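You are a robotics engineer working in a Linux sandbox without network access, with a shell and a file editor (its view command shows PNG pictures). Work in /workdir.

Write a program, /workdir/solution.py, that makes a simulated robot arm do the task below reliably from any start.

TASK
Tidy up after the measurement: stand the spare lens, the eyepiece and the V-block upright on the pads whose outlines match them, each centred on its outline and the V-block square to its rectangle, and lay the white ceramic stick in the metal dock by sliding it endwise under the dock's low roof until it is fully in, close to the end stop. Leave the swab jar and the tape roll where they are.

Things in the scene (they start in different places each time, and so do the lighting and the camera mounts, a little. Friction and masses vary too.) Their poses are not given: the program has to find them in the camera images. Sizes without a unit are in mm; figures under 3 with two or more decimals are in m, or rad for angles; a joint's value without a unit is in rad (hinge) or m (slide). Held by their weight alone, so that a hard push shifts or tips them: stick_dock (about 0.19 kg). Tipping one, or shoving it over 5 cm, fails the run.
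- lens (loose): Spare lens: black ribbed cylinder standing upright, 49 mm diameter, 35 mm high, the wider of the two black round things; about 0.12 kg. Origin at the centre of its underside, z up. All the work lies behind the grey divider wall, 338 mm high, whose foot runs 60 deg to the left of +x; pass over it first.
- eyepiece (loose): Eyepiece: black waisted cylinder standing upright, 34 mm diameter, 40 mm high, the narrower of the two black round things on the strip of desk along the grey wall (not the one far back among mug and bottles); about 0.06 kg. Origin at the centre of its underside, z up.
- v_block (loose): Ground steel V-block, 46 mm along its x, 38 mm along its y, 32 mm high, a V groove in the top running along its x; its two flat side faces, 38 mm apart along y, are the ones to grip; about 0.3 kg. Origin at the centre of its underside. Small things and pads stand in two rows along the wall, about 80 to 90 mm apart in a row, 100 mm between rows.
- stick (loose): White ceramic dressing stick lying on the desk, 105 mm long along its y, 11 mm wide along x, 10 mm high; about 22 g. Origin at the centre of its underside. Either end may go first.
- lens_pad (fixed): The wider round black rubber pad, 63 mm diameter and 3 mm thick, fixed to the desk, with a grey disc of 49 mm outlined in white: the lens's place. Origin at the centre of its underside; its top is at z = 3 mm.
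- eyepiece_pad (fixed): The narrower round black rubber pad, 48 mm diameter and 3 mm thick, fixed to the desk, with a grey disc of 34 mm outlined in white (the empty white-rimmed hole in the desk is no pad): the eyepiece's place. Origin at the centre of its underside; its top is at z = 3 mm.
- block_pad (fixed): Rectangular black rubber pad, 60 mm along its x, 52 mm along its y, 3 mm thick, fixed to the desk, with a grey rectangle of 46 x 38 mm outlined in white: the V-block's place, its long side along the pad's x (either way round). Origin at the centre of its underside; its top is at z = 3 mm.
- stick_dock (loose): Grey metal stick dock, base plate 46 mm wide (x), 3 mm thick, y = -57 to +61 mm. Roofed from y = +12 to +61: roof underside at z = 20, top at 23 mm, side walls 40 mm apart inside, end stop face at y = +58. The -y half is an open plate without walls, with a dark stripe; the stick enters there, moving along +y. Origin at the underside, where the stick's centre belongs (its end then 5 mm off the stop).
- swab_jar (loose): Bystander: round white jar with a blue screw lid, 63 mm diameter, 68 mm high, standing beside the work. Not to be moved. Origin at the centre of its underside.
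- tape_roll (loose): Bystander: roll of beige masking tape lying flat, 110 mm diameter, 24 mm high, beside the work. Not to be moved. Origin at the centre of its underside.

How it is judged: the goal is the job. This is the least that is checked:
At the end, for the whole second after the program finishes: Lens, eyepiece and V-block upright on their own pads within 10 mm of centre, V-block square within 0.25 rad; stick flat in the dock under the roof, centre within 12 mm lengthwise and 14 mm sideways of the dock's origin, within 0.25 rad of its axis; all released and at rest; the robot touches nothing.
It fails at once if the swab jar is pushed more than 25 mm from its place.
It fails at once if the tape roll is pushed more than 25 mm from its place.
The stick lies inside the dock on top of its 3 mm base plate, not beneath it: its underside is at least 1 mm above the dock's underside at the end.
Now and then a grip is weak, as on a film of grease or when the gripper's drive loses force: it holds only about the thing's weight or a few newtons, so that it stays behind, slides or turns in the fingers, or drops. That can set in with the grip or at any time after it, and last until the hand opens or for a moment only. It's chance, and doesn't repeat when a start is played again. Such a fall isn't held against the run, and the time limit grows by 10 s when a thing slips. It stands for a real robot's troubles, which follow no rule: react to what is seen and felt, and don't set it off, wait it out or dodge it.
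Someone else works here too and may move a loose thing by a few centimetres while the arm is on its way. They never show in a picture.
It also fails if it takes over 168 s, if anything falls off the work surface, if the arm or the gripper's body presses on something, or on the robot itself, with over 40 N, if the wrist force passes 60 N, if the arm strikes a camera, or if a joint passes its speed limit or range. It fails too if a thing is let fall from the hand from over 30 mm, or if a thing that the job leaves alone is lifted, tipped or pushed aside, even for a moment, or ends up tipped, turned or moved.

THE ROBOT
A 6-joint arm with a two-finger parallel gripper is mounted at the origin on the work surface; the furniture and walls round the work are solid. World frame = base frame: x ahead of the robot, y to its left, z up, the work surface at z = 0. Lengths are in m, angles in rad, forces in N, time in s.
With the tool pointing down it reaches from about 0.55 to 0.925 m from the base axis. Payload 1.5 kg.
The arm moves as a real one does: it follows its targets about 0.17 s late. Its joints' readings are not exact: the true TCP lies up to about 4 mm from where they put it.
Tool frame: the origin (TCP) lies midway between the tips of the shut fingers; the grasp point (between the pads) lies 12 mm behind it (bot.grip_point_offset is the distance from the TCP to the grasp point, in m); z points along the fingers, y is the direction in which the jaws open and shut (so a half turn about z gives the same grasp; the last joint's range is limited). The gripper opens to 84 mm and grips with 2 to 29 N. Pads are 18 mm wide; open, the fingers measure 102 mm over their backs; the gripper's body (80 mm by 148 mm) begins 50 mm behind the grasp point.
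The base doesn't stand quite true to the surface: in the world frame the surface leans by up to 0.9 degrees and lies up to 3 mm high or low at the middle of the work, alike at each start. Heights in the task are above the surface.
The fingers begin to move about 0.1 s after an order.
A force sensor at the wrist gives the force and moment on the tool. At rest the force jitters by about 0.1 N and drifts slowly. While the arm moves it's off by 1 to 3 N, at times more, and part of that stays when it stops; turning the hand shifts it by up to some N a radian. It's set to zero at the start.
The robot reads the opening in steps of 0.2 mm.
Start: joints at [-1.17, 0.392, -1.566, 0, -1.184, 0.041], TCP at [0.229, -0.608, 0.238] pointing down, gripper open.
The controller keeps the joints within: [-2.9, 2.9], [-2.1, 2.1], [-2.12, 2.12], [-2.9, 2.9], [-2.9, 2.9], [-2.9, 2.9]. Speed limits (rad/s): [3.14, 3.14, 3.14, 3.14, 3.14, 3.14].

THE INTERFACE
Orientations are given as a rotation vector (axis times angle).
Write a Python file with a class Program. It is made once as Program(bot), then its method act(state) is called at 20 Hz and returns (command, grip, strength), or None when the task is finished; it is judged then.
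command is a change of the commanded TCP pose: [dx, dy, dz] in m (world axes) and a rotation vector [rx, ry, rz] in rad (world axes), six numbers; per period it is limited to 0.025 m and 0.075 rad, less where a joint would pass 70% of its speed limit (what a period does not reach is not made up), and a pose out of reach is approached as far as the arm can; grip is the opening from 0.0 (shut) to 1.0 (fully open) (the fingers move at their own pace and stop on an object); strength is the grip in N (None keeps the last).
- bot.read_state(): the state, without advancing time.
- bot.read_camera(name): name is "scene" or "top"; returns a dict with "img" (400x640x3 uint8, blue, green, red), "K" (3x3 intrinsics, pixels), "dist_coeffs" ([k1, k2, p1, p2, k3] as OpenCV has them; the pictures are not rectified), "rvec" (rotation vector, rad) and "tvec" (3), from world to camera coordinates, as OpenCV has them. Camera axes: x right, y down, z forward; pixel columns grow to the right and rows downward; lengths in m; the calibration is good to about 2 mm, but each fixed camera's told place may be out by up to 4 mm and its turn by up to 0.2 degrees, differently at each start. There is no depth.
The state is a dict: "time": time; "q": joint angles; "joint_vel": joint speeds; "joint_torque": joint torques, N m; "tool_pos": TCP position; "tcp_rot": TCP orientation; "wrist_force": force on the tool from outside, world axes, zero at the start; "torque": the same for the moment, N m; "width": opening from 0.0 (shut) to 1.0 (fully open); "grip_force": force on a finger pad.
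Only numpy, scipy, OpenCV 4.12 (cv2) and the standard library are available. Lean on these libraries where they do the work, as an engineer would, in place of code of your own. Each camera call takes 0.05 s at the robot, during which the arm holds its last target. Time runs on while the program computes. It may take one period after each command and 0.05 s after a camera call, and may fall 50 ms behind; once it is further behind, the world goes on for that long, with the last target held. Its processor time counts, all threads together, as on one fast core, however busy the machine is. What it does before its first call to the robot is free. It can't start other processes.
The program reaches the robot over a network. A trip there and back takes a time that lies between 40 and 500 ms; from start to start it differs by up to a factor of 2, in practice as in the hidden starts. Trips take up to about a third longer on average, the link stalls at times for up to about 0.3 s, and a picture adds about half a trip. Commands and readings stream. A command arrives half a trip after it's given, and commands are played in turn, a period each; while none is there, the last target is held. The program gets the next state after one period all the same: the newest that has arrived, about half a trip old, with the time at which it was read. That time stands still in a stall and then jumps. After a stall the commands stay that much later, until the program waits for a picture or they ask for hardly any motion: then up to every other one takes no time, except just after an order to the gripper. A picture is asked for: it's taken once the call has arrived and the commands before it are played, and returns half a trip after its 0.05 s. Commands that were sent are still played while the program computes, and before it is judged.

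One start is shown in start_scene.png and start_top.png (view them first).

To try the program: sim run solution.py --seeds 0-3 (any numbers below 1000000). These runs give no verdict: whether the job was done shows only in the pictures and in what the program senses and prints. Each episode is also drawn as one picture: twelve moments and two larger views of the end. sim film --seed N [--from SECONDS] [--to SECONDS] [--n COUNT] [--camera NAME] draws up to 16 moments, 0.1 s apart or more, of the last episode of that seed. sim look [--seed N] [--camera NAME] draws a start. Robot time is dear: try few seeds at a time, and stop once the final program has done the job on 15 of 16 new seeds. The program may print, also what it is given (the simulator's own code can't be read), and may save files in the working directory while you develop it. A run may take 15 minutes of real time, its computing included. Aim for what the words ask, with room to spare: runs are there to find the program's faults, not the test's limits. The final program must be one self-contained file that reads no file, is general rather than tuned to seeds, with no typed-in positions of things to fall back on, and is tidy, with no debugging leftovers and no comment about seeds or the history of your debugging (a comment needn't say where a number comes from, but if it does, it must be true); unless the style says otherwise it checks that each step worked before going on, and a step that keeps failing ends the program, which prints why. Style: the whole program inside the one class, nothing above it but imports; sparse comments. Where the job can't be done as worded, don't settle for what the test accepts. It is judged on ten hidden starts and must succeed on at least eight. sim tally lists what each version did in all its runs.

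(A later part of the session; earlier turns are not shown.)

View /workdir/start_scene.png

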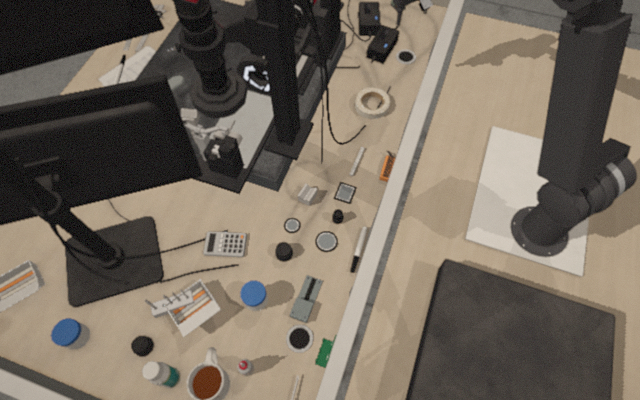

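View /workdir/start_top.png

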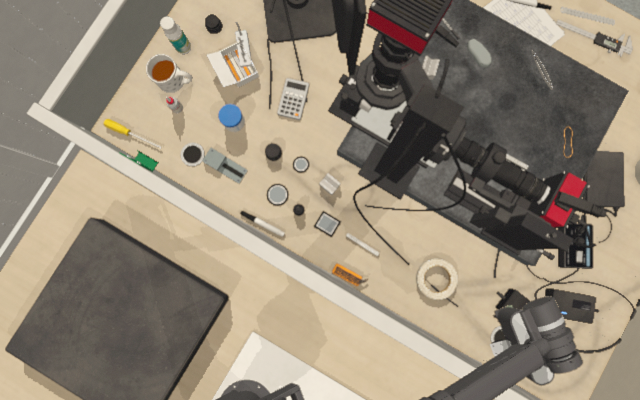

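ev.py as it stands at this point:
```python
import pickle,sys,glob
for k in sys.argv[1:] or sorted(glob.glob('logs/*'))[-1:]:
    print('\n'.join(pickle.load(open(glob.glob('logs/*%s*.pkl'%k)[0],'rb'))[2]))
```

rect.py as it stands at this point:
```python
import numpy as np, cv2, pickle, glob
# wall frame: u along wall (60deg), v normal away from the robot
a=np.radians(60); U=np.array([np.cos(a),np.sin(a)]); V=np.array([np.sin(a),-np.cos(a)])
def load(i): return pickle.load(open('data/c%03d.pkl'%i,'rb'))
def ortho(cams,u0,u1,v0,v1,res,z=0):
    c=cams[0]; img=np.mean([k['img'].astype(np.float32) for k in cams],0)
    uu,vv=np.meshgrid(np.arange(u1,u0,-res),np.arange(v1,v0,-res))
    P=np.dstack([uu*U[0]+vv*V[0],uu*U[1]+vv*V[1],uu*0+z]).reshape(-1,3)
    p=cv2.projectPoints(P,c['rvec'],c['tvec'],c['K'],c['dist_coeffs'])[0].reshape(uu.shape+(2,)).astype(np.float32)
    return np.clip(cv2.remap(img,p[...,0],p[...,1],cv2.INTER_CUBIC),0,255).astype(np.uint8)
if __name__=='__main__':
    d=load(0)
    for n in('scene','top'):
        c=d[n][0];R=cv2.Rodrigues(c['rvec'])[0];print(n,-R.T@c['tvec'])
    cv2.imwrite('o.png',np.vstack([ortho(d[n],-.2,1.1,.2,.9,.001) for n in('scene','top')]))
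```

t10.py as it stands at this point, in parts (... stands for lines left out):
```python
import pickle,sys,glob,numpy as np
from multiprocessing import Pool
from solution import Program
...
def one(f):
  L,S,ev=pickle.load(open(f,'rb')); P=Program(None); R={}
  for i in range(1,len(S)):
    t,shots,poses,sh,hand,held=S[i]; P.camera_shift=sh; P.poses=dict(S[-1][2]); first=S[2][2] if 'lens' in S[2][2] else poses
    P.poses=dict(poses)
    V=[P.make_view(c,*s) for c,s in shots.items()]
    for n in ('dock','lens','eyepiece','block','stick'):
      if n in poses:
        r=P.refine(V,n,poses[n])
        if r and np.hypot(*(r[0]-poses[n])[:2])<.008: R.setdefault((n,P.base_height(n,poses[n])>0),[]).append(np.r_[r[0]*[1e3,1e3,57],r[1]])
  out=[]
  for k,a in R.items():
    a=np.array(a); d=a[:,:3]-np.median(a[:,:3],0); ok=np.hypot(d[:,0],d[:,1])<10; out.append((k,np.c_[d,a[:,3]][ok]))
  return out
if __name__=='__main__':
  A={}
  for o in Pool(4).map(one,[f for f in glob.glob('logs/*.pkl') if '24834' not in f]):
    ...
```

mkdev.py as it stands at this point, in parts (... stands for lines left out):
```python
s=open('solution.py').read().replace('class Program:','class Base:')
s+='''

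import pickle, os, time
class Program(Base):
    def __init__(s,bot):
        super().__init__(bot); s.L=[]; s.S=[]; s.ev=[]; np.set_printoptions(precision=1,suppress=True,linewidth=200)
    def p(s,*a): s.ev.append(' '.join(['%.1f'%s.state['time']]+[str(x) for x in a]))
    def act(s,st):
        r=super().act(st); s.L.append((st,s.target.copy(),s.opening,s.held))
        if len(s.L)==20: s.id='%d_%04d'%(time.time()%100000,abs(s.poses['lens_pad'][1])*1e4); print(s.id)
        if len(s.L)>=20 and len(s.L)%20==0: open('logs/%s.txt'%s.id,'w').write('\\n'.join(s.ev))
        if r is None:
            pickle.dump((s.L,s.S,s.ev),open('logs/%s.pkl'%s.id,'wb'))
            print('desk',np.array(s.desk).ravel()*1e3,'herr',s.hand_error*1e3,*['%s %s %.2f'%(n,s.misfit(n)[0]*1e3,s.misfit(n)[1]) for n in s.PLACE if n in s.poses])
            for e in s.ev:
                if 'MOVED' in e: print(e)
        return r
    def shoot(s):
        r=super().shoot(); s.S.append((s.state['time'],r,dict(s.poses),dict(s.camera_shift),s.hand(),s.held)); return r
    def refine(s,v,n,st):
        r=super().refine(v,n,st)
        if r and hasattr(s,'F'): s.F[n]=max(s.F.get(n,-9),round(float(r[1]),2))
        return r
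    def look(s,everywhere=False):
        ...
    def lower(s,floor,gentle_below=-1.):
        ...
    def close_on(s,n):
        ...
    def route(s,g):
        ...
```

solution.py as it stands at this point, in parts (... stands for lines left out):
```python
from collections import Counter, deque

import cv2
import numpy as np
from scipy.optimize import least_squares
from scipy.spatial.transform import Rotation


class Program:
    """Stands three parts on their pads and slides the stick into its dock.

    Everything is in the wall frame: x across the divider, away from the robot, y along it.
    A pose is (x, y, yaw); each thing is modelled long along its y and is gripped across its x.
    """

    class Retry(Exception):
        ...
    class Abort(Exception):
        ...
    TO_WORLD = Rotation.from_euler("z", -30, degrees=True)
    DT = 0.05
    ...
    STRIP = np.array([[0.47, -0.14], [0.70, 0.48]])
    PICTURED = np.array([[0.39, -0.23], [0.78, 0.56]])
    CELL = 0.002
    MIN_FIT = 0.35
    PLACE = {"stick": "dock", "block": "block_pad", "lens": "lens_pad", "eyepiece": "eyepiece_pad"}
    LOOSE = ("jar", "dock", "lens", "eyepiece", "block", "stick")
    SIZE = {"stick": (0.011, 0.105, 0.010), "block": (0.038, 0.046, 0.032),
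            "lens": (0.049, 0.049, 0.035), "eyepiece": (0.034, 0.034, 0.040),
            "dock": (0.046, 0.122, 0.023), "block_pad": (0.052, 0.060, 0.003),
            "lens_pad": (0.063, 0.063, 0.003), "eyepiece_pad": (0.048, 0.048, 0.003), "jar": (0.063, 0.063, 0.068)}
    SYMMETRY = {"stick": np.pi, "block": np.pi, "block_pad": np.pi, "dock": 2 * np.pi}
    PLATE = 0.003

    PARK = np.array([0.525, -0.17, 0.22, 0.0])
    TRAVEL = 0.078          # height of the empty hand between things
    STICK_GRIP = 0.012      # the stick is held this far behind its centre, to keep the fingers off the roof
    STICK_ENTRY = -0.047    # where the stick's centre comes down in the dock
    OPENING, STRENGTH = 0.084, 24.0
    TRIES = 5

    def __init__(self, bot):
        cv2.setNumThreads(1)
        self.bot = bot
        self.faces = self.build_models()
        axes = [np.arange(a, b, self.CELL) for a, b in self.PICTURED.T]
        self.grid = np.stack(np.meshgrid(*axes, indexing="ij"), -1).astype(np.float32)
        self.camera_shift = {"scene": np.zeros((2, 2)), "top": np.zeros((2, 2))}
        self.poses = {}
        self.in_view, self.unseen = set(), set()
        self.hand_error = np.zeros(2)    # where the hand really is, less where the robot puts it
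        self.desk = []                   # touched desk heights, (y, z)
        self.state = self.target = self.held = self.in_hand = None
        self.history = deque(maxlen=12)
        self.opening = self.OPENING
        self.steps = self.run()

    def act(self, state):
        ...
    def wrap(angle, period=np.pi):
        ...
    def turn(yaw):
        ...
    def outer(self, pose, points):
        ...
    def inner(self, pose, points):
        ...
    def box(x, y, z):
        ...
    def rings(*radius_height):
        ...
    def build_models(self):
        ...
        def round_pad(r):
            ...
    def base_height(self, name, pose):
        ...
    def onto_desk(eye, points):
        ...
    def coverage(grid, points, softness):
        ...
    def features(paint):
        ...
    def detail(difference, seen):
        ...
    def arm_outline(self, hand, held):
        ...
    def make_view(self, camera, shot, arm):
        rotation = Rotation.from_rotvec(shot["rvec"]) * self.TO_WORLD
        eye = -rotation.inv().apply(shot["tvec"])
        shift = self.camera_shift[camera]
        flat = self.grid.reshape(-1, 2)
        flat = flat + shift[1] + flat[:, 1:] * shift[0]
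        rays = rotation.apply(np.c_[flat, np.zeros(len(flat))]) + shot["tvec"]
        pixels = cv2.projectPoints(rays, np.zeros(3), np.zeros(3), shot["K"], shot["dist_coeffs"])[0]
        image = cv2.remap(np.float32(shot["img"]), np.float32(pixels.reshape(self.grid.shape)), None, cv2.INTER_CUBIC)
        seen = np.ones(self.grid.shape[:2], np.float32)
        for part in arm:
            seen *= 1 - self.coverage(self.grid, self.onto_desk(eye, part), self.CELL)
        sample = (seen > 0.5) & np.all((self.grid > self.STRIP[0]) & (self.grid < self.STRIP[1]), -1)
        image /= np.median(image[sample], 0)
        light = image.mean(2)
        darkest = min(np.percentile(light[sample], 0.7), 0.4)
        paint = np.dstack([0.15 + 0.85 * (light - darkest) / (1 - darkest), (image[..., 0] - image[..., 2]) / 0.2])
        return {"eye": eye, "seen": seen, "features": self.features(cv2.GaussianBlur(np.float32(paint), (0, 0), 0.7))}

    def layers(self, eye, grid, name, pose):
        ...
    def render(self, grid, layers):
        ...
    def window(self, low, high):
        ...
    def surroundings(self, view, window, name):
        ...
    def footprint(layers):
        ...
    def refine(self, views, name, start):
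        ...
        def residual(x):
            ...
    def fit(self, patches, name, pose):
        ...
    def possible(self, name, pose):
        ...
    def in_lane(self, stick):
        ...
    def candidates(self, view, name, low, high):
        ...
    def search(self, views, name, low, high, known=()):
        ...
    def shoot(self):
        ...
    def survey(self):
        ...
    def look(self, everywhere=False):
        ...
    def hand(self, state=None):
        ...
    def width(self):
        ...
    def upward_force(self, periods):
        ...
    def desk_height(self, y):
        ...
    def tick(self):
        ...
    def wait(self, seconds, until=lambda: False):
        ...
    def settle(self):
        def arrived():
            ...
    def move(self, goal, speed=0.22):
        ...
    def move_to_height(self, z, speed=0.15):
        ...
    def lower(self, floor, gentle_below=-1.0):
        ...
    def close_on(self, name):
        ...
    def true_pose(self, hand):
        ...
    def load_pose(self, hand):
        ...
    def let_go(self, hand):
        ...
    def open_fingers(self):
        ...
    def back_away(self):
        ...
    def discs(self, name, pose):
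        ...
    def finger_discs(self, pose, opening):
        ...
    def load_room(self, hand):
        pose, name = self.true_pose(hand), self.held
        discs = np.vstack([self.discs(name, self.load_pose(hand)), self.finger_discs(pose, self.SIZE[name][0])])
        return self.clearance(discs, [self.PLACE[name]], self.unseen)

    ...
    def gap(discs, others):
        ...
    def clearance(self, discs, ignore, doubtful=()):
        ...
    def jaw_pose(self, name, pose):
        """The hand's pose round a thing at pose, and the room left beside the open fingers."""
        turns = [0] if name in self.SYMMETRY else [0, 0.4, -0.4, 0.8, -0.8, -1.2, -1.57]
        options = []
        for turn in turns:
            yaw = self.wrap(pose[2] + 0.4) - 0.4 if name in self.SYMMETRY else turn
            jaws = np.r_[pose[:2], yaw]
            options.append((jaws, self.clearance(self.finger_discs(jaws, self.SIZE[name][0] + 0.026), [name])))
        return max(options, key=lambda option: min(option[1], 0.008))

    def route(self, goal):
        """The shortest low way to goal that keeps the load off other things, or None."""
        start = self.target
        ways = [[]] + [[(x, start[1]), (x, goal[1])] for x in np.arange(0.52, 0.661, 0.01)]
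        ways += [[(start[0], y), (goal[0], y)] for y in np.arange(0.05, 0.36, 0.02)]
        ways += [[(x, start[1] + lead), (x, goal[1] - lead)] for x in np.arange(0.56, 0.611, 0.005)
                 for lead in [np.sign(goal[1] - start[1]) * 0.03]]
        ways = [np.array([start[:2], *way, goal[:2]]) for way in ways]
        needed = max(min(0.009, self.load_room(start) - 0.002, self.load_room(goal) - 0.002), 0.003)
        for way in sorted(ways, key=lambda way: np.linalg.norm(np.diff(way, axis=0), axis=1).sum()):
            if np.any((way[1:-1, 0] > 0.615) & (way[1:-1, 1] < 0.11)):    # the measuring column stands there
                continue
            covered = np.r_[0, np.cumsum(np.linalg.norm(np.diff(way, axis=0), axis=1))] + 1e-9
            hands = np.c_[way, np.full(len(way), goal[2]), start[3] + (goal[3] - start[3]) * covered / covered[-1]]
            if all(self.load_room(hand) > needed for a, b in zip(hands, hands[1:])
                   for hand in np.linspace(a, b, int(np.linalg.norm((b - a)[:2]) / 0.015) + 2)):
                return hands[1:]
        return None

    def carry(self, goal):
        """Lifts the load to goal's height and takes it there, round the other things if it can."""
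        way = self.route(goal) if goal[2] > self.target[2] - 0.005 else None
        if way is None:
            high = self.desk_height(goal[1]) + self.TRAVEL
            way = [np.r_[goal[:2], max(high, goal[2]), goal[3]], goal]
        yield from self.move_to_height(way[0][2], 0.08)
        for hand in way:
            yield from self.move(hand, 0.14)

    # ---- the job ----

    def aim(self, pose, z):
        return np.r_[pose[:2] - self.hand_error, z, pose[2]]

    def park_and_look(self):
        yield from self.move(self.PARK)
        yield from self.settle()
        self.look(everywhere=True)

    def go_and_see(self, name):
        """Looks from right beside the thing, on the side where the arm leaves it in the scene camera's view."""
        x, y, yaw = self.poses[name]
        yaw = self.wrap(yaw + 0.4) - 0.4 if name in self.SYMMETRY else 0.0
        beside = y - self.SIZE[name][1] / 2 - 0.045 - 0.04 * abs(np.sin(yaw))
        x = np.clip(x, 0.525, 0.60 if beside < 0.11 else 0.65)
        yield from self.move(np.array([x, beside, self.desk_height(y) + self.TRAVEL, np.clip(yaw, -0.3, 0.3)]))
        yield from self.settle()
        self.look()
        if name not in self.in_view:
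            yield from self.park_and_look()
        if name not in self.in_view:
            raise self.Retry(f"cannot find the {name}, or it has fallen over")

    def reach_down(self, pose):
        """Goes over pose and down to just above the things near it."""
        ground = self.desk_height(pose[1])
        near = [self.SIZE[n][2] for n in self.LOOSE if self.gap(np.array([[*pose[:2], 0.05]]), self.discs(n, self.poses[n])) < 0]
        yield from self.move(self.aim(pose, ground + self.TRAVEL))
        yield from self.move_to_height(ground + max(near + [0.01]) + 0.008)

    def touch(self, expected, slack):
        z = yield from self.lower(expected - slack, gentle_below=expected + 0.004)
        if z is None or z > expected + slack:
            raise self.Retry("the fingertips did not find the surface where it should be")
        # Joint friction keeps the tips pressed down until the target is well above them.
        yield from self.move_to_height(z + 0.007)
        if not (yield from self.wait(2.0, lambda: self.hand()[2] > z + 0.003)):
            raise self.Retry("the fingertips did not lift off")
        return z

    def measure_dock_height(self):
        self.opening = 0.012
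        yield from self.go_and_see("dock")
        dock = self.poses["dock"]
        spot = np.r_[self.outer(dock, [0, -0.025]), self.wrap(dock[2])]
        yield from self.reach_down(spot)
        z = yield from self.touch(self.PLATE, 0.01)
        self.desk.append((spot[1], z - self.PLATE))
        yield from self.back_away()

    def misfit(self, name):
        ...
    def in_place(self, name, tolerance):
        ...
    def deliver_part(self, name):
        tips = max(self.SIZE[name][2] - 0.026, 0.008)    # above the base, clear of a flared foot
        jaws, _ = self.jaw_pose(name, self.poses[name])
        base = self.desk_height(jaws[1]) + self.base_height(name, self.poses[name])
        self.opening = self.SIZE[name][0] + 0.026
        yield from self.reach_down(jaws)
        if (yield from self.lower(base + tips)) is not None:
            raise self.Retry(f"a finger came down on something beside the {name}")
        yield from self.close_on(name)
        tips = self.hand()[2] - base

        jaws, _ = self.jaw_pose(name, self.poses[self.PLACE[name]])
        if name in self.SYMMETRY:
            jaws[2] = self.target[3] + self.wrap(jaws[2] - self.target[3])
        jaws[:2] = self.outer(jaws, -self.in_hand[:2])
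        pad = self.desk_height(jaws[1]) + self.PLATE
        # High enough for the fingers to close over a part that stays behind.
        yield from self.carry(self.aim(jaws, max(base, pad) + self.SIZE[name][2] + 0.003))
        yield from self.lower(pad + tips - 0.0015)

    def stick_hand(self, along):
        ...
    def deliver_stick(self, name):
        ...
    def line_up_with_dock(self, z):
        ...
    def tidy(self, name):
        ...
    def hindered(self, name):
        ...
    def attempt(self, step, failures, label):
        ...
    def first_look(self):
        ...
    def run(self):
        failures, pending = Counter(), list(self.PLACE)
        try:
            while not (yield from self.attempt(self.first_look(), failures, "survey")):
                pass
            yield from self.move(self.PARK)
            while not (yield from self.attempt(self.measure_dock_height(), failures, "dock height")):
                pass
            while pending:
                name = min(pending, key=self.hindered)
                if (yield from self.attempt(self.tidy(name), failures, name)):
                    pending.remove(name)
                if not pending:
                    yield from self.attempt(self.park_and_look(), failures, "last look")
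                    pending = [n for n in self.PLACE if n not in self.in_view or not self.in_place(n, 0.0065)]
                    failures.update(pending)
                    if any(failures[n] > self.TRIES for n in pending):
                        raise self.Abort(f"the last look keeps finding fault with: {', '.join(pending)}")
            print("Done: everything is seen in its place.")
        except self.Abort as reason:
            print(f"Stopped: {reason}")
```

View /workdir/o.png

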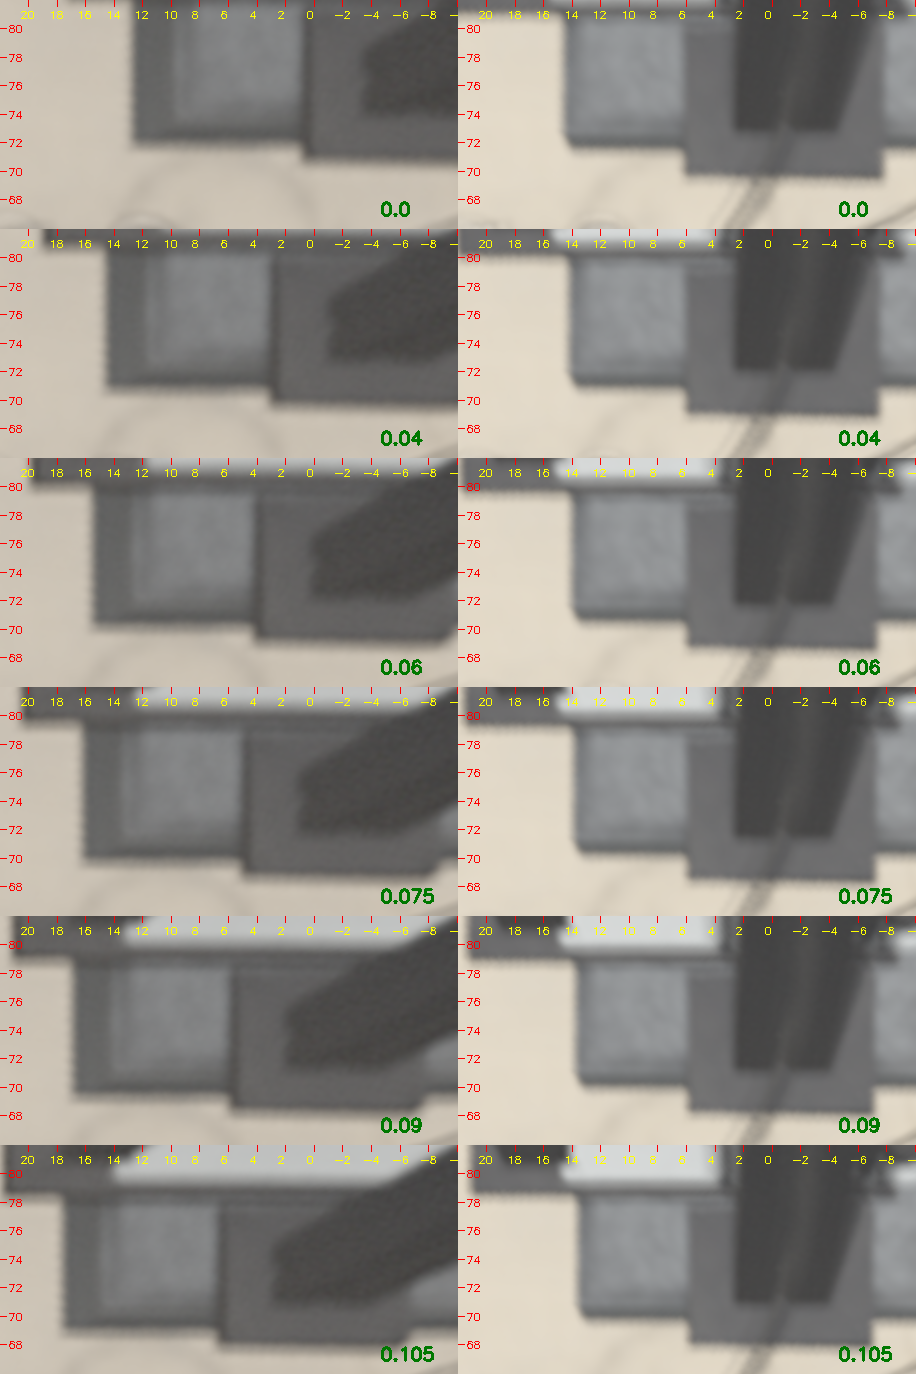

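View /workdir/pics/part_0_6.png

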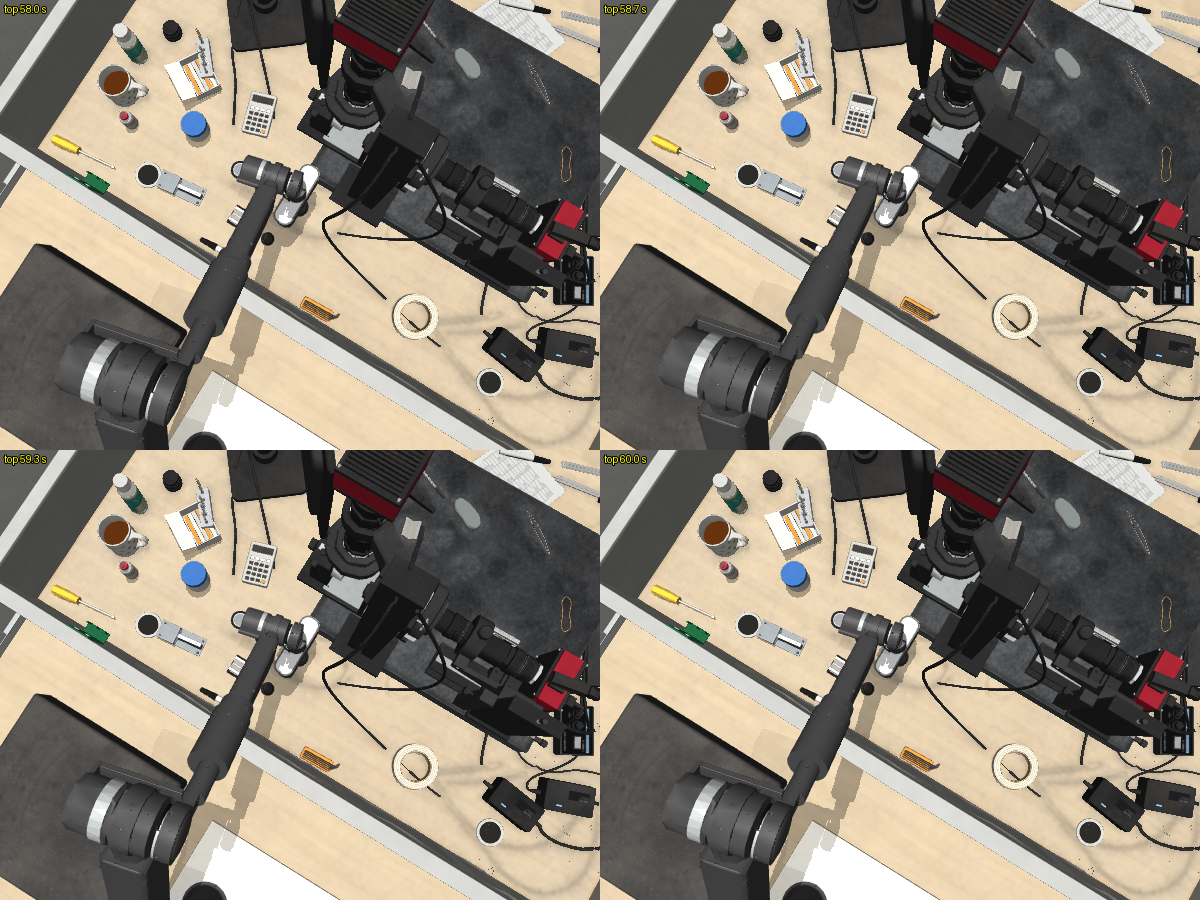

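```bash
cd /workdir; python3 - <<'E'
s=open('solution.py').read()
def rep(a,b):
    global s
    assert s.count(a)==1,(s.count(a),a); s=s.replace(a,b)
def between(a,b,new):
    global s
    i=s.index(a); j=s.index(b,i); s=s[:i]+new+s[j:]
rep('''    PARK = np''','''    WALL = 0.41                     # x of the divider's far face
    COLUMN = (0.683, 0.056)         # the microscope column's foot lies beyond this x and short of this y
    PARK = np''')
between('    TRAVEL = 0.078','    OPENING, STRENGTH','''    TRAVEL = 0.078                  # height of the empty hand between things
    PART_GRIP = 0.017               # fingertip height on a part; keeps the gripper above the microscope's base
    STICK_GRIP = 0.012              # the stick is held behind its centre, to keep the fingers off the roof
    STICK_ENTRY = -0.047            # where the stick's centre comes down in the dock
''')
between('        tips = max(self.SIZE','        jaws, _ = self.jaw_pose(name, self.poses[name])','')
rep('''        if (yield from self.lower(base + tips)) is not None:
            raise self.Retry(f"a finger came down on something beside the {name}")
''','''        z = yield from self.lower(base + self.PART_GRIP)
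        if z is not None:
            if z > base + self.SIZE[name][2] - 0.011:
                raise self.Retry(f"the hand came down on something at the {name}")
            yield from self.lift_off(z)
            yield from self.lower(z + 0.002)
''')
between('        # Joint friction keeps','    def measure_dock','''        yield from self.lift_off(z)
        return z

    def lift_off(self, z):
        """Joint friction keeps the hand pressed down until the target is well above it."""
        yield from self.move_to_height(z + 0.007)
        if not (yield from self.wait(2.0, lambda: self.hand()[2] > z + 0.003)):
            raise self.Retry("the hand did not lift off")

''')
rep('''        return self.clearance(discs, [self.PLACE[name]], self.unseen)
''','''        return min(self.clearance(discs, [self.PLACE[name]], self.unseen), self.body_room(pose))

    def body_room(self, pose):
        """Room between the gripper's body and the furniture."""
        x, y = self.outer(pose, self.box(np.linspace(-0.074, 0.074, 9), np.linspace(-0.04, 0.04, 5), [0])[:, :2]).T
        return min(np.maximum(self.COLUMN[0] - x, y - self.COLUMN[1]).min(), x.min() - self.WALL)
''')
rep('''            options.append((jaws, self.clearance(self.finger_discs(jaws, self.SIZE[name][0] + 0.026), [name])))
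''','''            fingers = self.finger_discs(jaws, self.SIZE[name][0] + self.JAW_PLAY)
            options.append((jaws, min(self.clearance(fingers, [name]), self.body_room(jaws))))
''')
s=s.replace('self.SIZE[name][0] + 0.026','self.SIZE[name][0] + self.JAW_PLAY')
rep('    OPENING, STRENGTH','    JAW_PLAY = 0.026                # how much wider than a thing the jaws come down\n    OPENING, STRENGTH')
rep('''            if np.any((way[1:-1, 0] > 0.615) & (way[1:-1, 1] < 0.11)):    # the measuring column stands there
                continue
''','')
between('        if way is None:\n            high','    # ---- the job','''        if way is None:
            high = max(self.desk_height(goal[1]) + self.TRAVEL, goal[2])
            yield from self.move_to_height(high, 0.08)
            yield from self.travel(np.r_[goal[:2], high, goal[3]], 0.14)
            yield from self.move(goal, 0.08)
        else:
            yield from self.move_to_height(goal[2], 0.08)
            for hand in way:
                yield from self.move(hand, 0.14)

    def travel(self, goal, speed=0.22):
        """Moves above the things, keeping away from the column."""
        far = max(self.target, goal, key=lambda hand: hand[0])
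        if far[0] > 0.6 and any(self.body_room(hand[[0, 1, 3]]) < -0.01 for hand in np.linspace(self.target, goal, 20)):
            yield from self.move(np.r_[0.59, far[1:]], speed)
        yield from self.move(goal, speed)

''')
rep('''        yield from self.move(self.PARK)
        yield from self.settle()''','''        yield from self.travel(self.PARK)
        yield from self.settle()''')
rep('yield from self.move(np.array([x, beside','yield from self.travel(np.array([x, beside')
rep('yield from self.move(self.aim(pose, ground + self.TRAVEL))','yield from self.travel(self.aim(pose, ground + self.TRAVEL))')
rep('0.60 if beside < 0.11 else 0.65','0.595 if beside < 0.11 else 0.65')
open('solution.py','w').write(s)
E
python3 mkdev.py; sim run dev.py --seeds 6 | grep -v drawn;  sim run dev.py --seeds 10-16 | grep -v drawn; grep -h "close" $(ls -t logs/*.txt | head -8) | awk '{print $3,$4}' | sort | uniq -c; grep -h -A3 -E "close (lens|eye|block)" $(ls -t logs/*.txt | head -8) | grep lower
```

```text
seed 6: ran (82.88 s, 3.3 s of it while the program computed)
  peaks (forces smoothed over 0.04 s; joint_speed as a share of its limit): {'wrist_N': 12.62, 'joint_speed': 0.52}
  printed:
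    26744_2160
    Done: everything is seen in its place.
    desk [371.4   0.2 -59.7  -4.3] herr [2.5 0.2] stick [2.3 0.9] 0.02 block [1.  1.4] -0.01 lens [ 1.9 -0.1] 0.00 eyepiece [-0.1  2.3] 0.00
1 run
seed 10: ran (104.48 s, 6.54 s of it while the program computed)
  peaks (forces smoothed over 0.04 s; joint_speed as a share of its limit): {'wrist_N': 14.91, 'joint_speed': 0.53}
  printed:
    26833_1222
    48.9 s: the grip on the block is weak
    70.9 s: the lens slipped out of the fingers
    Done: everything is seen in its place.
    desk [371.5   0.2 -55.1  -4.2] herr [-0.1  0. ] stick [-0.2 -1.3] -0.00 block [ 0.8 -1.3] -0.05 lens [0.6 1.7] 0.00 eyepiece [1.1 2.5] 0.00
seed 11: ran (87.31 s, 5.32 s of it while the program computed)
  peaks (forces smoothed over 0.04 s; joint_speed as a share of its limit): {'wrist_N': 13.29, 'joint_speed': 0.53}
  printed:
    26833_3015
    Done: everything is seen in its place.
    desk [374.    0.3 -72.6  -4.4] herr [-2.8  0. ] stick [-2.2  0.4] -0.01 block [-0.9 -0.6] -0.00 lens [-1.3  0.8] 0.00 eyepiece [0.7 0.4] 0.00
seed 12: ran (88.7 s, 4.99 s of it while the program computed)
  peaks (forces smoothed over 0.04 s; joint_speed as a share of its limit): {'wrist_N': 15.82, 'joint_speed': 0.53}
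  printed:
    26834_2385
    Done: everything is seen in its place.
    desk [372.3   0.2 -55.5  -4.3] herr [0.9 0.1] stick [ 0.5 -0.2] 0.00 block [1.4 0.5] -0.01 lens [-1.3  1.1] 0.00 eyepiece [-0.   1.6] 0.00
seed 13: ran (89.29 s, 4.75 s of it while the program computed)
  peaks (forces smoothed over 0.04 s; joint_speed as a share of its limit): {'wrist_N': 14.58, 'joint_speed': 0.53}; upsets: ['lens was moved 32 mm at 6.0 s']
  printed:
    26834_1284
    Done: everything is seen in its place.
    desk [369.2   0.2 -59.2  -4.2] herr [ 0.5 -0. ] stick [0.2 0.1] 0.00 block [-0.1  0.9] -0.01 lens [2.2 1.4] 0.00 eyepiece [1.3 1.4] 0.00
    7.6 MOVED lens [ -1.6 -32.2   0. ] 0.87
seed 14: ran (84.03 s, 6.11 s of it while the program computed)
  peaks (forces smoothed over 0.04 s; joint_speed as a share of its limit): {'wrist_N': 14.51, 'joint_speed': 0.53}
  printed:
    26927_1534
    Done: everything is seen in its place.
    desk [-63.5  -4.4 388.2   0.6] herr [-1.2  0. ] stick [0.3 1.4] -0.00 block [-1.9  0.3] 0.01 lens [1.9 0.4] 0.00 eyepiece [0.9 3.1] 0.00
seed 15: ran (94.66 s, 5.78 s of it while the program computed)
  peaks (forces smoothed over 0.04 s; joint_speed as a share of its limit): {'wrist_N': 14.41, 'joint_speed': 0.53}
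  printed:
    26928_0785
    Done: everything is seen in its place.
    desk [-77.5  -4.6 381.9   0.4] herr [-1.3 -0. ] stick [-1.2  1.4] -0.01 block [-0.5 -0.4] -0.03 lens [-1.   1.2] 0.00 eyepiece [-0.2  1.4] 0.00
seed 16: ran (82.71 s, 4.77 s of it while the program computed)
  peaks (forces smoothed over 0.04 s; joint_speed as a share of its limit): {'wrist_N': 15.0, 'joint_speed': 0.53}; upsets: ['lens was moved 20 mm at 7.3 s']
  printed:
    26936_2318
    Done: everything is seen in its place.
    desk [-69.   -4.5 385.7   0.5] herr [-0.2 -0. ] stick [0.8 0.6] -0.00 block [-1.3  0.4] -0.01 lens [0.6 0.8] 0.00 eyepiece [1.6 1.4] 0.00
    15.5 MOVED lens [18.6  6.5  0. ] 0.7
7 run
      8 block 37.5
      1 block 37.7
      2 eyepiece 29.2
      1 eyepiece 29.4
      3 eyepiece 30.1
      2 eyepiece 30.3
      1 lens 41.6
      3 lens 42.4
      5 lens 42.6
      8 stick 10.1
54.8 lower floor 17.7 19.8 took 2.9 F 15.9
70.0 lower floor 16.0 18.1 took 3.2 F 12.5
86.9 lower floor 16.7 18.7 took 3.6 F 14.0
48.9 lower floor 18.5 20.0 took 2.8 F 8.3
62.1 lower floor 17.7 19.1 took 2.7 F 10.5
76.0 lower floor 16.5 None took 2.6 F 0.7
47.9 lower floor 17.6 19.0 took 2.4 F 8.6
61.8 lower floor 16.8 19.0 took 2.7 F 15.4
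76.7 lower floor 17.8 19.1 took 2.9 F 9.5
55.8 lower floor 16.6 None took 2.4 F 1.2
60.6 lower floor 17.5 18.9 took 3.0 F 9.0
77.5 lower floor 14.2 None took 2.6 F 0.9
82.6 lower floor 16.5 17.3 took 3.0 F 5.2
97.0 lower floor 16.9 18.3 took 3.4 F 10.6
53.0 lower floor 18.5 19.3 took 2.8 F 5.1
67.1 lower floor 16.5 17.3 took 3.2 F 5.5
82.6 lower floor 15.9 17.8 took 3.2 F 14.8
52.5 lower floor 15.9 18.0 took 2.5 F 19.7
66.7 lower floor 17.7 19.7 took 3.0 F 12.9
81.3 lower floor 17.3 None took 2.8 F 0.8
50.8 lower floor 16.0 17.5 took 2.6 F 14.0
66.2 lower floor 18.4 19.7 took 3.2 F 6.3
80.5 lower floor 16.7 18.7 took 3.2 F 13.3
48.7 lower floor 17.5 18.8 took 2.5 F 12.1
61.2 lower floor 17.4 18.8 took 2.6 F 8.2
75.5 lower floor 18.3 None took 2.7 F 0.5
```

```bash
cd /workdir; python3 ev.py 26833_1222 | cut -c1-220 | sed -n '12,32p'; python3 - <<'E'
import pickle,numpy as np,glob,cv2
from solution import Program
from rect import ortho
np.set_printoptions(precision=1,suppress=True,linewidth=200)
L,S,ev=pickle.load(open('logs/26833_1222.pkl','rb')); P=Program(None)
for st,tg,op,h in L[::3]:
    if 47.5<st['time']<49.3 or 67.5<st['time']<71.5: print('%.2f'%st['time'],P.hand(st)*[1e3,1e3,1e3,57],st['wrist_force'],round(st['width']*84,1),round(st['grip_force'],1),h)
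rows=[]
for f in sorted(glob.glob('logs/*.pkl'))[-8:]:
    S=pickle.load(open(f,'rb'))[1]; rows.append(np.hstack([ortho([S[-1][1][c][0]],-.13,.47,.485,.685,.0007) for c in('scene','top')]))
cv2.imwrite('o.png',np.vstack(rows[1:]))
E
```

View /workdir/o.png

```text
41.1 look [527.9 295.7  78.8] cpu 0.16 jar 0.96 [0. 0. 0.] dock 0.82 [0.1 0.4 0.2] lens 0.84 [0. 0. 0.] eyepiece 0.87 [0.1 1.1 0. ] stick 0.89 [-0.9 -1.3 -0.2]
43.0 look [628.9 235.7  78.1] cpu 1.06 jar 0.84 [-0. -0.  0.] dock 0.61 [-0.5  0.  -0.3] lens 0.83 [0. 0. 0.] eyepiece 0.45 [-0.1 -1.1  0. ] block 0.51 [-0.6 -0.2  2.7] stick 0.76 [ 0.3  0.2 -0.6]
48.0 lower floor 16.6 None took 2.4 F 1.7
48.9 close block 37.7 8.1
50.8 look [629.4 238.4  78.1] cpu 1.01 jar 0.84 [ 0.1 -0.1  0. ] dock 0.60 [ 0.1  0.3 -0.1] lens 0.84 [0. 0. 0.] eyepiece 0.47 [-0.  -0.1  0. ] block 0.50 [-0.6  0.9  2.5] stick 0.77 [ 0.   0.1 -0.2]
55.8 lower floor 16.6 None took 2.4 F 1.2
56.6 close block 37.5 23.9
56.6 route cpu 0.00 [637.6 207.3]
60.6 lower floor 17.5 18.9 took 3.0 F 9.0
62.7 look [637.4 133.   77. ] cpu 0.20 jar 0.96 [-0.1  0.1  0. ] dock 0.94 [ 0.2 -0.5  0. ] lens 0.86 [0. 0. 0.] eyepiece 0.74 [ 0.3 -1.4  0. ] block 0.82 [ 0.2 -0.6 -0.9] stick 0.97 [-0.1 -0.1  0.6]
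64.9 look [528.8   8.1  75.6] cpu 0.29 jar 0.96 [0. 0. 0.] dock 0.93 [0.  0.3 0.1] lens 0.63 [ 0.3 -0.5  0. ] eyepiece 0.81 [-0.3  1.5  0. ] block 0.93 [ 0.8 -0.6 -2.1] stick 0.97 [0.  0.4 0.1]
69.3 lower floor 14.2 None took 2.6 F 1.7
70.2 close lens 42.6 13.6
70.2 route cpu 0.00 [643.  122.2]
73.0 look [527.    7.2  75.6] cpu 0.28 jar 0.96 [-0.  0.  0.] dock 0.93 [0. 0. 0.] lens 0.58 [1.3 0.1 0. ] eyepiece 0.80 [0.  0.1 0. ] block 0.93 [-0.  0. -0.] stick 0.97 [ 0. -0. -0.]
77.5 lower floor 14.2 None took 2.6 F 0.9
78.4 close lens 42.4 23.8
78.4 route cpu 0.01 [643.  122.2]
82.6 lower floor 16.5 17.3 took 3.0 F 5.2
84.9 look [595.6  53.4  76.1] cpu 0.35 jar 0.96 [0. 0. 0.] dock 0.94 [0. 0. 0.] lens 0.59 [ 0.   1.3 -0. ] eyepiece 0.83 [-0.2 -0.2  0. ] block 0.91 [-0.1  1.1 -0.2] stick 0.97 [0. 0. 0.]
87.2 look [525.4 172.4  77.2] cpu 0.25 jar 0.96 [0. 0. 0.] dock 0.88 [ 0.  -0.2 -0. ] lens 0.76 [0.4 0.4 0. ] eyepiece 0.57 [ 0.7 -1.9  0. ] block 0.91 [-0.3  0.1 -0.1] stick 0.95 [ 0.1 -1.3 -0.8]
47.52 [629.7 307.6  25.1  -2.9] [0.7 1.  0.4] 64.0 0.0 None
47.67 [629.7 307.6  22.5  -2.9] [0.3 1.1 0.8] 64.0 0.0 None
47.81 [629.6 307.6  20.2  -2.9] [0.5 0.9 0.4] 64.0 0.0 None
47.97 [629.7 307.6  18.1  -2.9] [0.7 0.8 0.2] 64.0 0.0 None
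48.12 [629.6 307.6  17.   -2.9] [0.7 0.7 0.1] 64.0 0.0 None
48.26 [629.7 307.6  17.   -2.9] [0.8 0.9 0.1] 64.0 0.0 None
48.41 [629.7 307.6  17.   -2.9] [0.7 0.9 0.2] 59.5 0.0 None
48.57 [629.7 307.6  17.   -2.9] [0.7 0.9 0.1] 42.6 0.0 None
48.71 [629.8 307.7  17.   -2.9] [0.3 0.8 3.1] 37.5 24.0 None
48.87 [629.8 307.7  17.   -3. ] [0.7 0.9 0.2] 37.7 8.1 None
49.02 [629.8 307.7  17.   -3. ] [0.7 1.  0. ] 37.7 7.8 None
49.17 [629.8 307.7  17.   -3. ] [0.7 0.9 0.1] 37.7 7.8 None
67.58 [529.   76.5  40.8  -0. ] [0.9 1.  0.1] 74.9 0.0 None
67.72 [529.1  76.6  39.8  -0. ] [0.8 1.  0.3] 74.9 0.0 None
67.88 [528.9  76.5  37.   -0. ] [1.  0.8 0.3] 74.9 0.0 None
68.03 [528.8  76.5  34.5  -0. ] [0.7 1.  0.1] 74.9 0.0 None
68.17 [528.9  76.5  32.6  -0. ] [ 0.7  1.2 -0. ] 74.9 0.0 None
68.33 [528.9  76.5  29.8  -0. ] [0.6 0.6 0.7] 74.9 0.0 None
68.47 [528.8  76.5  27.6  -0. ] [1.  0.8 0.5] 74.9 0.0 None
68.62 [528.9  76.5  25.4  -0. ] [0.6 0.9 0.2] 74.9 0.0 None
68.78 [528.9  76.5  22.8  -0. ] [0.9 0.9 0.3] 74.9 0.0 None
68.92 [528.9  76.5  20.6  -0. ] [1.  1.  0.3] 74.9 0.0 None
69.07 [528.9  76.5  18.4  -0. ] [1.1 1.1 0.2] 74.9 0.0 None
69.22 [528.9  76.5  15.8  -0. ] [0.7 0.5 0.1] 74.9 0.0 None
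69.38 [528.8  76.5  14.7  -0. ] [0.7 0.9 0.2] 74.9 0.0 None
69.53 [528.9  76.5  14.6  -0. ] [0.9 0.8 0.2] 74.9 0.0 None
69.67 [528.9  76.5  14.6  -0. ] [0.7 0.8 0.3] 73.7 0.0 None
69.83 [528.9  76.5  14.6  -0. ] [0.7 0.9 0.3] 59.3 0.0 None
69.97 [528.9  76.5  14.6  -0. ] [ 0.4  1.  -0.3] 42.6 23.4 None
70.12 [528.9  76.5  14.6  -0. ] [ 0.9  0.8 -0.2] 42.4 23.8 None
70.28 [528.9  76.5  14.6   0. ] [1.  0.6 1.1] 43.2 3.4 lens
70.42 [528.9  76.5  14.6   0. ] [1.  0.6 1.2] 43.2 3.3 lens
70.57 [528.6  76.4  14.6   0. ] [1.7 0.5 0.5] 43.2 3.3 lens
70.72 [525.8  75.9  22.9   0. ] [0.1 0.6 0.1] 41.2 3.3 lens
70.88 [527.9  76.3  35.3  -0. ] [0.3 0.7 0.8] 19.8 0.0 None
71.03 [536.5  79.3  40.6  -0. ] [0.5 0.6 0.5] 1.0 0.0 None
71.17 [555.5  86.7  41.5  -0. ] [ 1.8  1.1 -0. ] 0.4 0.0 None
71.32 [565.3  90.8  40.2   0. ] [ 1.4  0.6 -0.2] 9.9 0.0 None
71.47 [566.   91.3  39.4   0. ] [0.9 1.  0. ] 26.6 0.0 None
```

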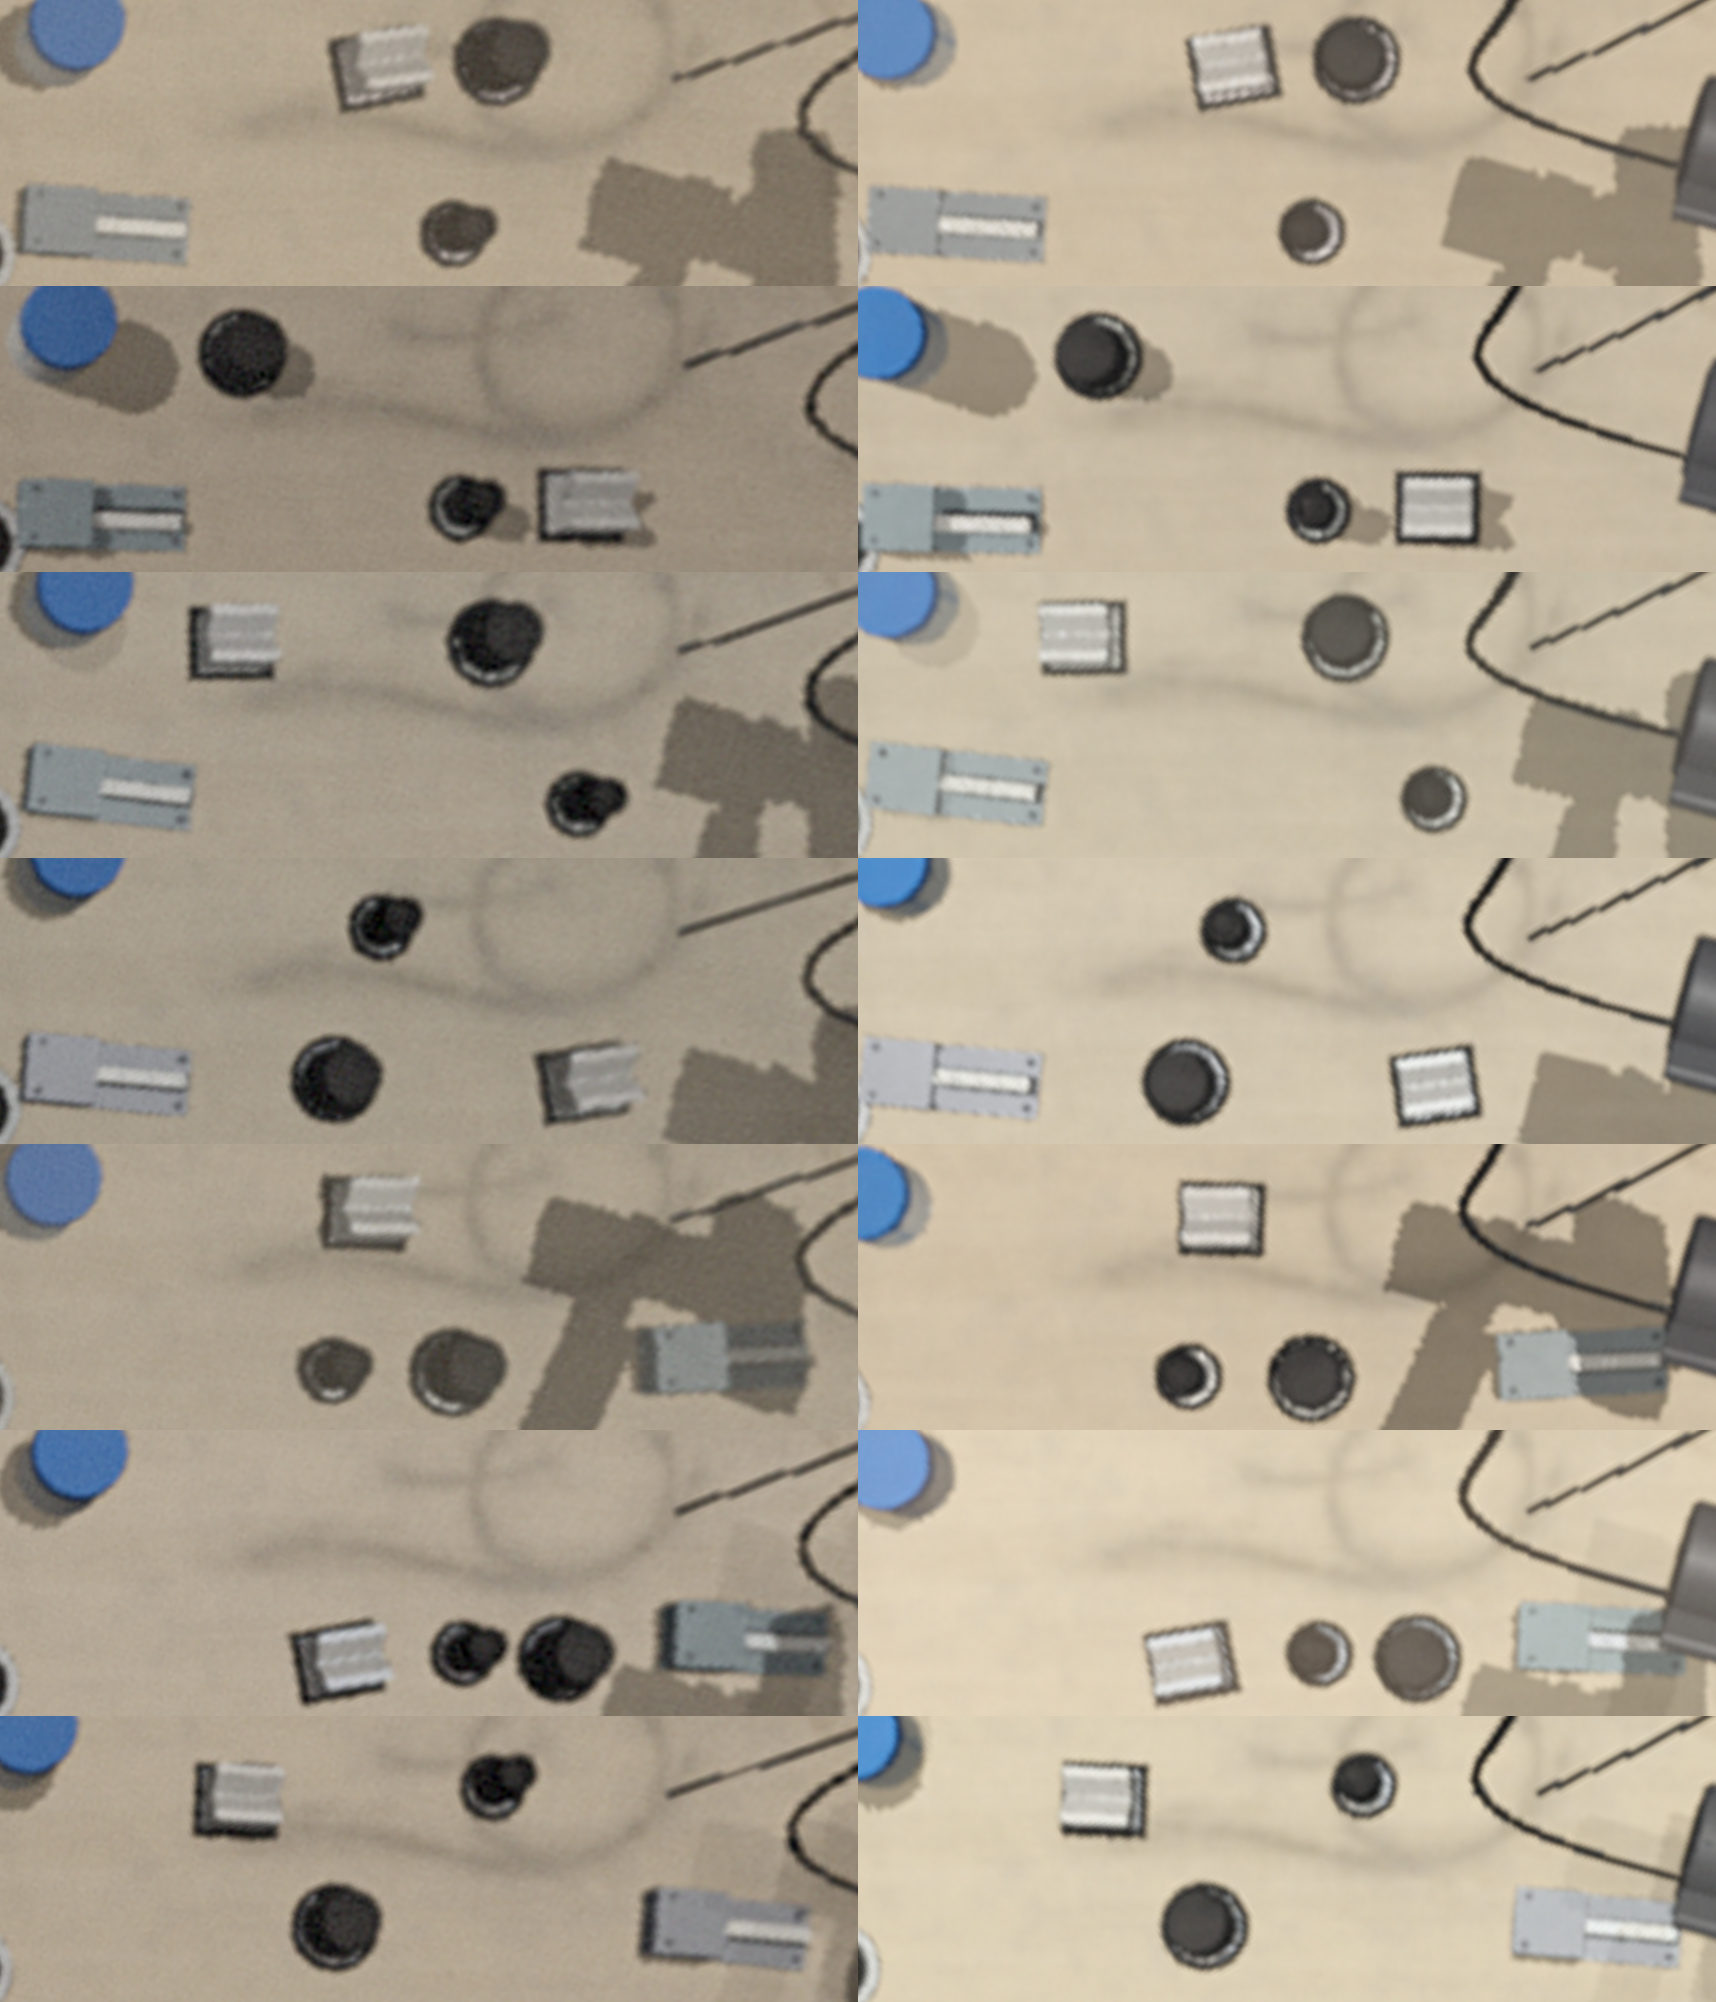

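```bash
cd /workdir; export OPENBLAS_NUM_THREADS=1; python3 - <<'E'
s=open('solution.py').read()
def rep(a,b):
    global s
    assert s.count(a)==1,(s.count(a),a); s=s.replace(a,b)
rep('''        darkest = min(np.percentile(light[sample], 0.7), 0.4)
''','''        # Kept from the first picture, as the arm may later hide everything black.
        darkest = self.black_level.setdefault(camera, min(np.percentile(light[sample], 0.7), 0.4))
''')
rep('        self.poses = {}\n        self.in_view','        self.black_level = {}\n        self.poses = {}\n        self.in_view')
rep('''            yield from self.move_to_height(high, 0.08)
''','''            yield from self.move_to_height(high, 0.08)
            yield from self.settle()
''')
rep('''            yield from self.move_to_height(goal[2], 0.08)
''','''            yield from self.move_to_height(goal[2], 0.08)
            yield from self.settle()
''')
open('new.py','w').write(s)
E
sed -i 's/P=Program(None); R={}/P=Program(None); R={}; [P.make_view(c,*s) for c,s in S[0][1].items()]/' t10.py
python3 t10.py; cp new.py solution.py; echo; python3 t10.py
cat > mkprobe.py <<'E'
s=open('solution.py').read().replace('class Program:','class Base:')
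s+='''
class Program(Base):
    def run(s):
        yield from s.move(s.PARK)
        for x,y in ((.505,.075),(.49,.075),(.49,.225)):
            yield from s.move(np.array([x,y,.10,0])); yield from s.settle()
            t0=s.state['joint_torque'].copy()
            for z in (.06,.04,.025,.014):
                try: r=yield from s.lower(z)
                except s.Retry as e: print(e); break
                yield from s.wait(.3)
                print(x,y,z,r,(s.hand()*1e3).round(1),s.state['q'][2].round(3),(s.state['joint_torque']-t0).round(1))
            yield from s.move_to_height(.1)
'''
open('probe3.py','w').write(s)
E
python3 mkprobe.py; sim run probe3.py --seeds 15
```

```text
('block', False) 85 fit [0.5  0.68 0.85 0.89] rms [0.25 0.19 0.52] max [1.35 0.9  2.02]
('block', True) 116 fit [0.45 0.75 0.83 0.89] rms [0.31 0.54 0.46] max [1.19 2.53 2.07]
('dock', False) 217 fit [0.6  0.71 0.84 0.91] rms [0.13 0.4  0.15] max [0.47 1.55 0.73]
('eyepiece', False) 165 fit [-0.    0.53  0.68  0.76] rms [0.18 0.54 0.  ] max [0.86 1.86 0.  ]
('eyepiece', True) 35 fit [0.25 0.42 0.63 0.71] rms [0.26 0.46 0.  ] max [1.11 0.98 0.01]
('lens', False) 125 fit [0.38 0.56 0.67 0.79] rms [0.18 0.25 0.  ] max [0.91 0.85 0.01]
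('lens', True) 66 fit [0.43 0.53 0.64 0.76] rms [0.41 0.2  0.  ] max [1.6  0.79 0.01]
('stick', False) 36 fit [0.81 0.85 0.92 0.96] rms [0.1  0.23 0.11] max [0.26 0.44 0.26]
('stick', True) 159 fit [0.59 0.83 0.95 0.98] rms [0.2  0.71 0.43] max [0.95 3.48 2.91]

('block', False) 85 fit [0.49 0.69 0.85 0.9 ] rms [0.24 0.19 0.51] max [1.32 0.9  2.  ]
('block', True) 116 fit [0.47 0.73 0.84 0.89] rms [0.3  0.48 0.47] max [1.09 1.44 2.01]
('dock', False) 217 fit [0.59 0.71 0.85 0.91] rms [0.13 0.42 0.14] max [0.47 1.55 0.72]
('eyepiece', False) 165 fit [-0.08  0.5   0.68  0.76] rms [0.18 0.53 0.  ] max [0.84 1.84 0.  ]
('eyepiece', True) 35 fit [0.26 0.32 0.58 0.71] rms [0.28 0.44 0.  ] max [1.15 0.95 0.01]
('lens', False) 125 fit [0.33 0.53 0.68 0.79] rms [0.2  0.25 0.  ] max [1.41 0.87 0.01]
('lens', True) 66 fit [0.38 0.46 0.66 0.75] rms [0.44 0.19 0.  ] max [1.81 0.8  0.01]
('stick', False) 36 fit [0.81 0.86 0.92 0.96] rms [0.09 0.23 0.11] max [0.25 0.44 0.26]
('stick', True) 159 fit [0.6  0.85 0.95 0.98] rms [0.19 0.71 0.44] max [0.94 3.49 2.98]
seed 15: ran (37.44 s)
  peaks (forces smoothed over 0.04 s; joint_speed as a share of its limit): {'wrist_N': 4.84, 'joint_speed': 0.52}
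  printed:
    0.505 0.075 0.06 None [5.051e+02 7.490e+01 6.040e+01 1.000e-01] -2.044 [-0.3 -1.  -0.7 -0.2 -0.  -0.1]
    0.505 0.075 0.04 None [5.051e+02 7.490e+01 4.040e+01 1.000e-01] -2.052 [-0.5 -1.6 -1.   0.2 -0.  -0.1]
    0.505 0.075 0.025 None [5.051e+02 7.490e+01 2.540e+01 2.000e-01] -2.057 [-0.7 -2.  -1.3  0.6 -0.  -0.2]
    0.505 0.075 0.014 None [505.   74.9  14.4  -0. ] -2.06 [-0.9 -2.3 -1.4  0.5 -0.  -0.2]
    0.49 0.075 0.06 None [490.1  75.   60.4   0. ] -2.078 [-0.  13.3 -1.3 -0.6 -0.1  0. ]
    0.49 0.075 0.04 None [4.901e+02 7.490e+01 4.040e+01 2.000e-01] -2.086 [-0.2 12.8 -1.7 -0.4 -0.1  0. ]
    0.49 0.075 0.025 None [4.901e+02 7.490e+01 2.540e+01 2.000e-01] -2.091 [-0.3 12.3 -2.  -0.  -0.1  0. ]
    0.49 0.075 0.014 None [4.901e+02 7.490e+01 1.440e+01 2.000e-01] -2.094 [-0.5 11.9 -2.1  0.3 -0.1  0. ]
    0.49 0.225 0.06 None [4.901e+02 2.250e+02 6.040e+01 1.000e-01] -1.977 [-0.8 -0.8 -4.6 -0.7  1.  -0.1]
    0.49 0.225 0.04 None [4.901e+02 2.250e+02 4.040e+01 1.000e-01] -1.985 [-1.4 -1.3 -4.9 -0.6  1.  -0.2]
    0.49 0.225 0.025 None [4.900e+02 2.249e+02 2.540e+01 1.000e-01] -1.989 [-2.  -1.7 -5.2 -0.6  1.  -0.2]
    0.49 0.225 0.014 None [ 4.909e+02  2.253e+02  1.490e+01 -1.000e-01] -1.991 [-2.   2.5 -9.3 -0.5  1.  -0.2]
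seed 15 drawn, picture: /workdir/pics/film_36_15.png
1 run
```

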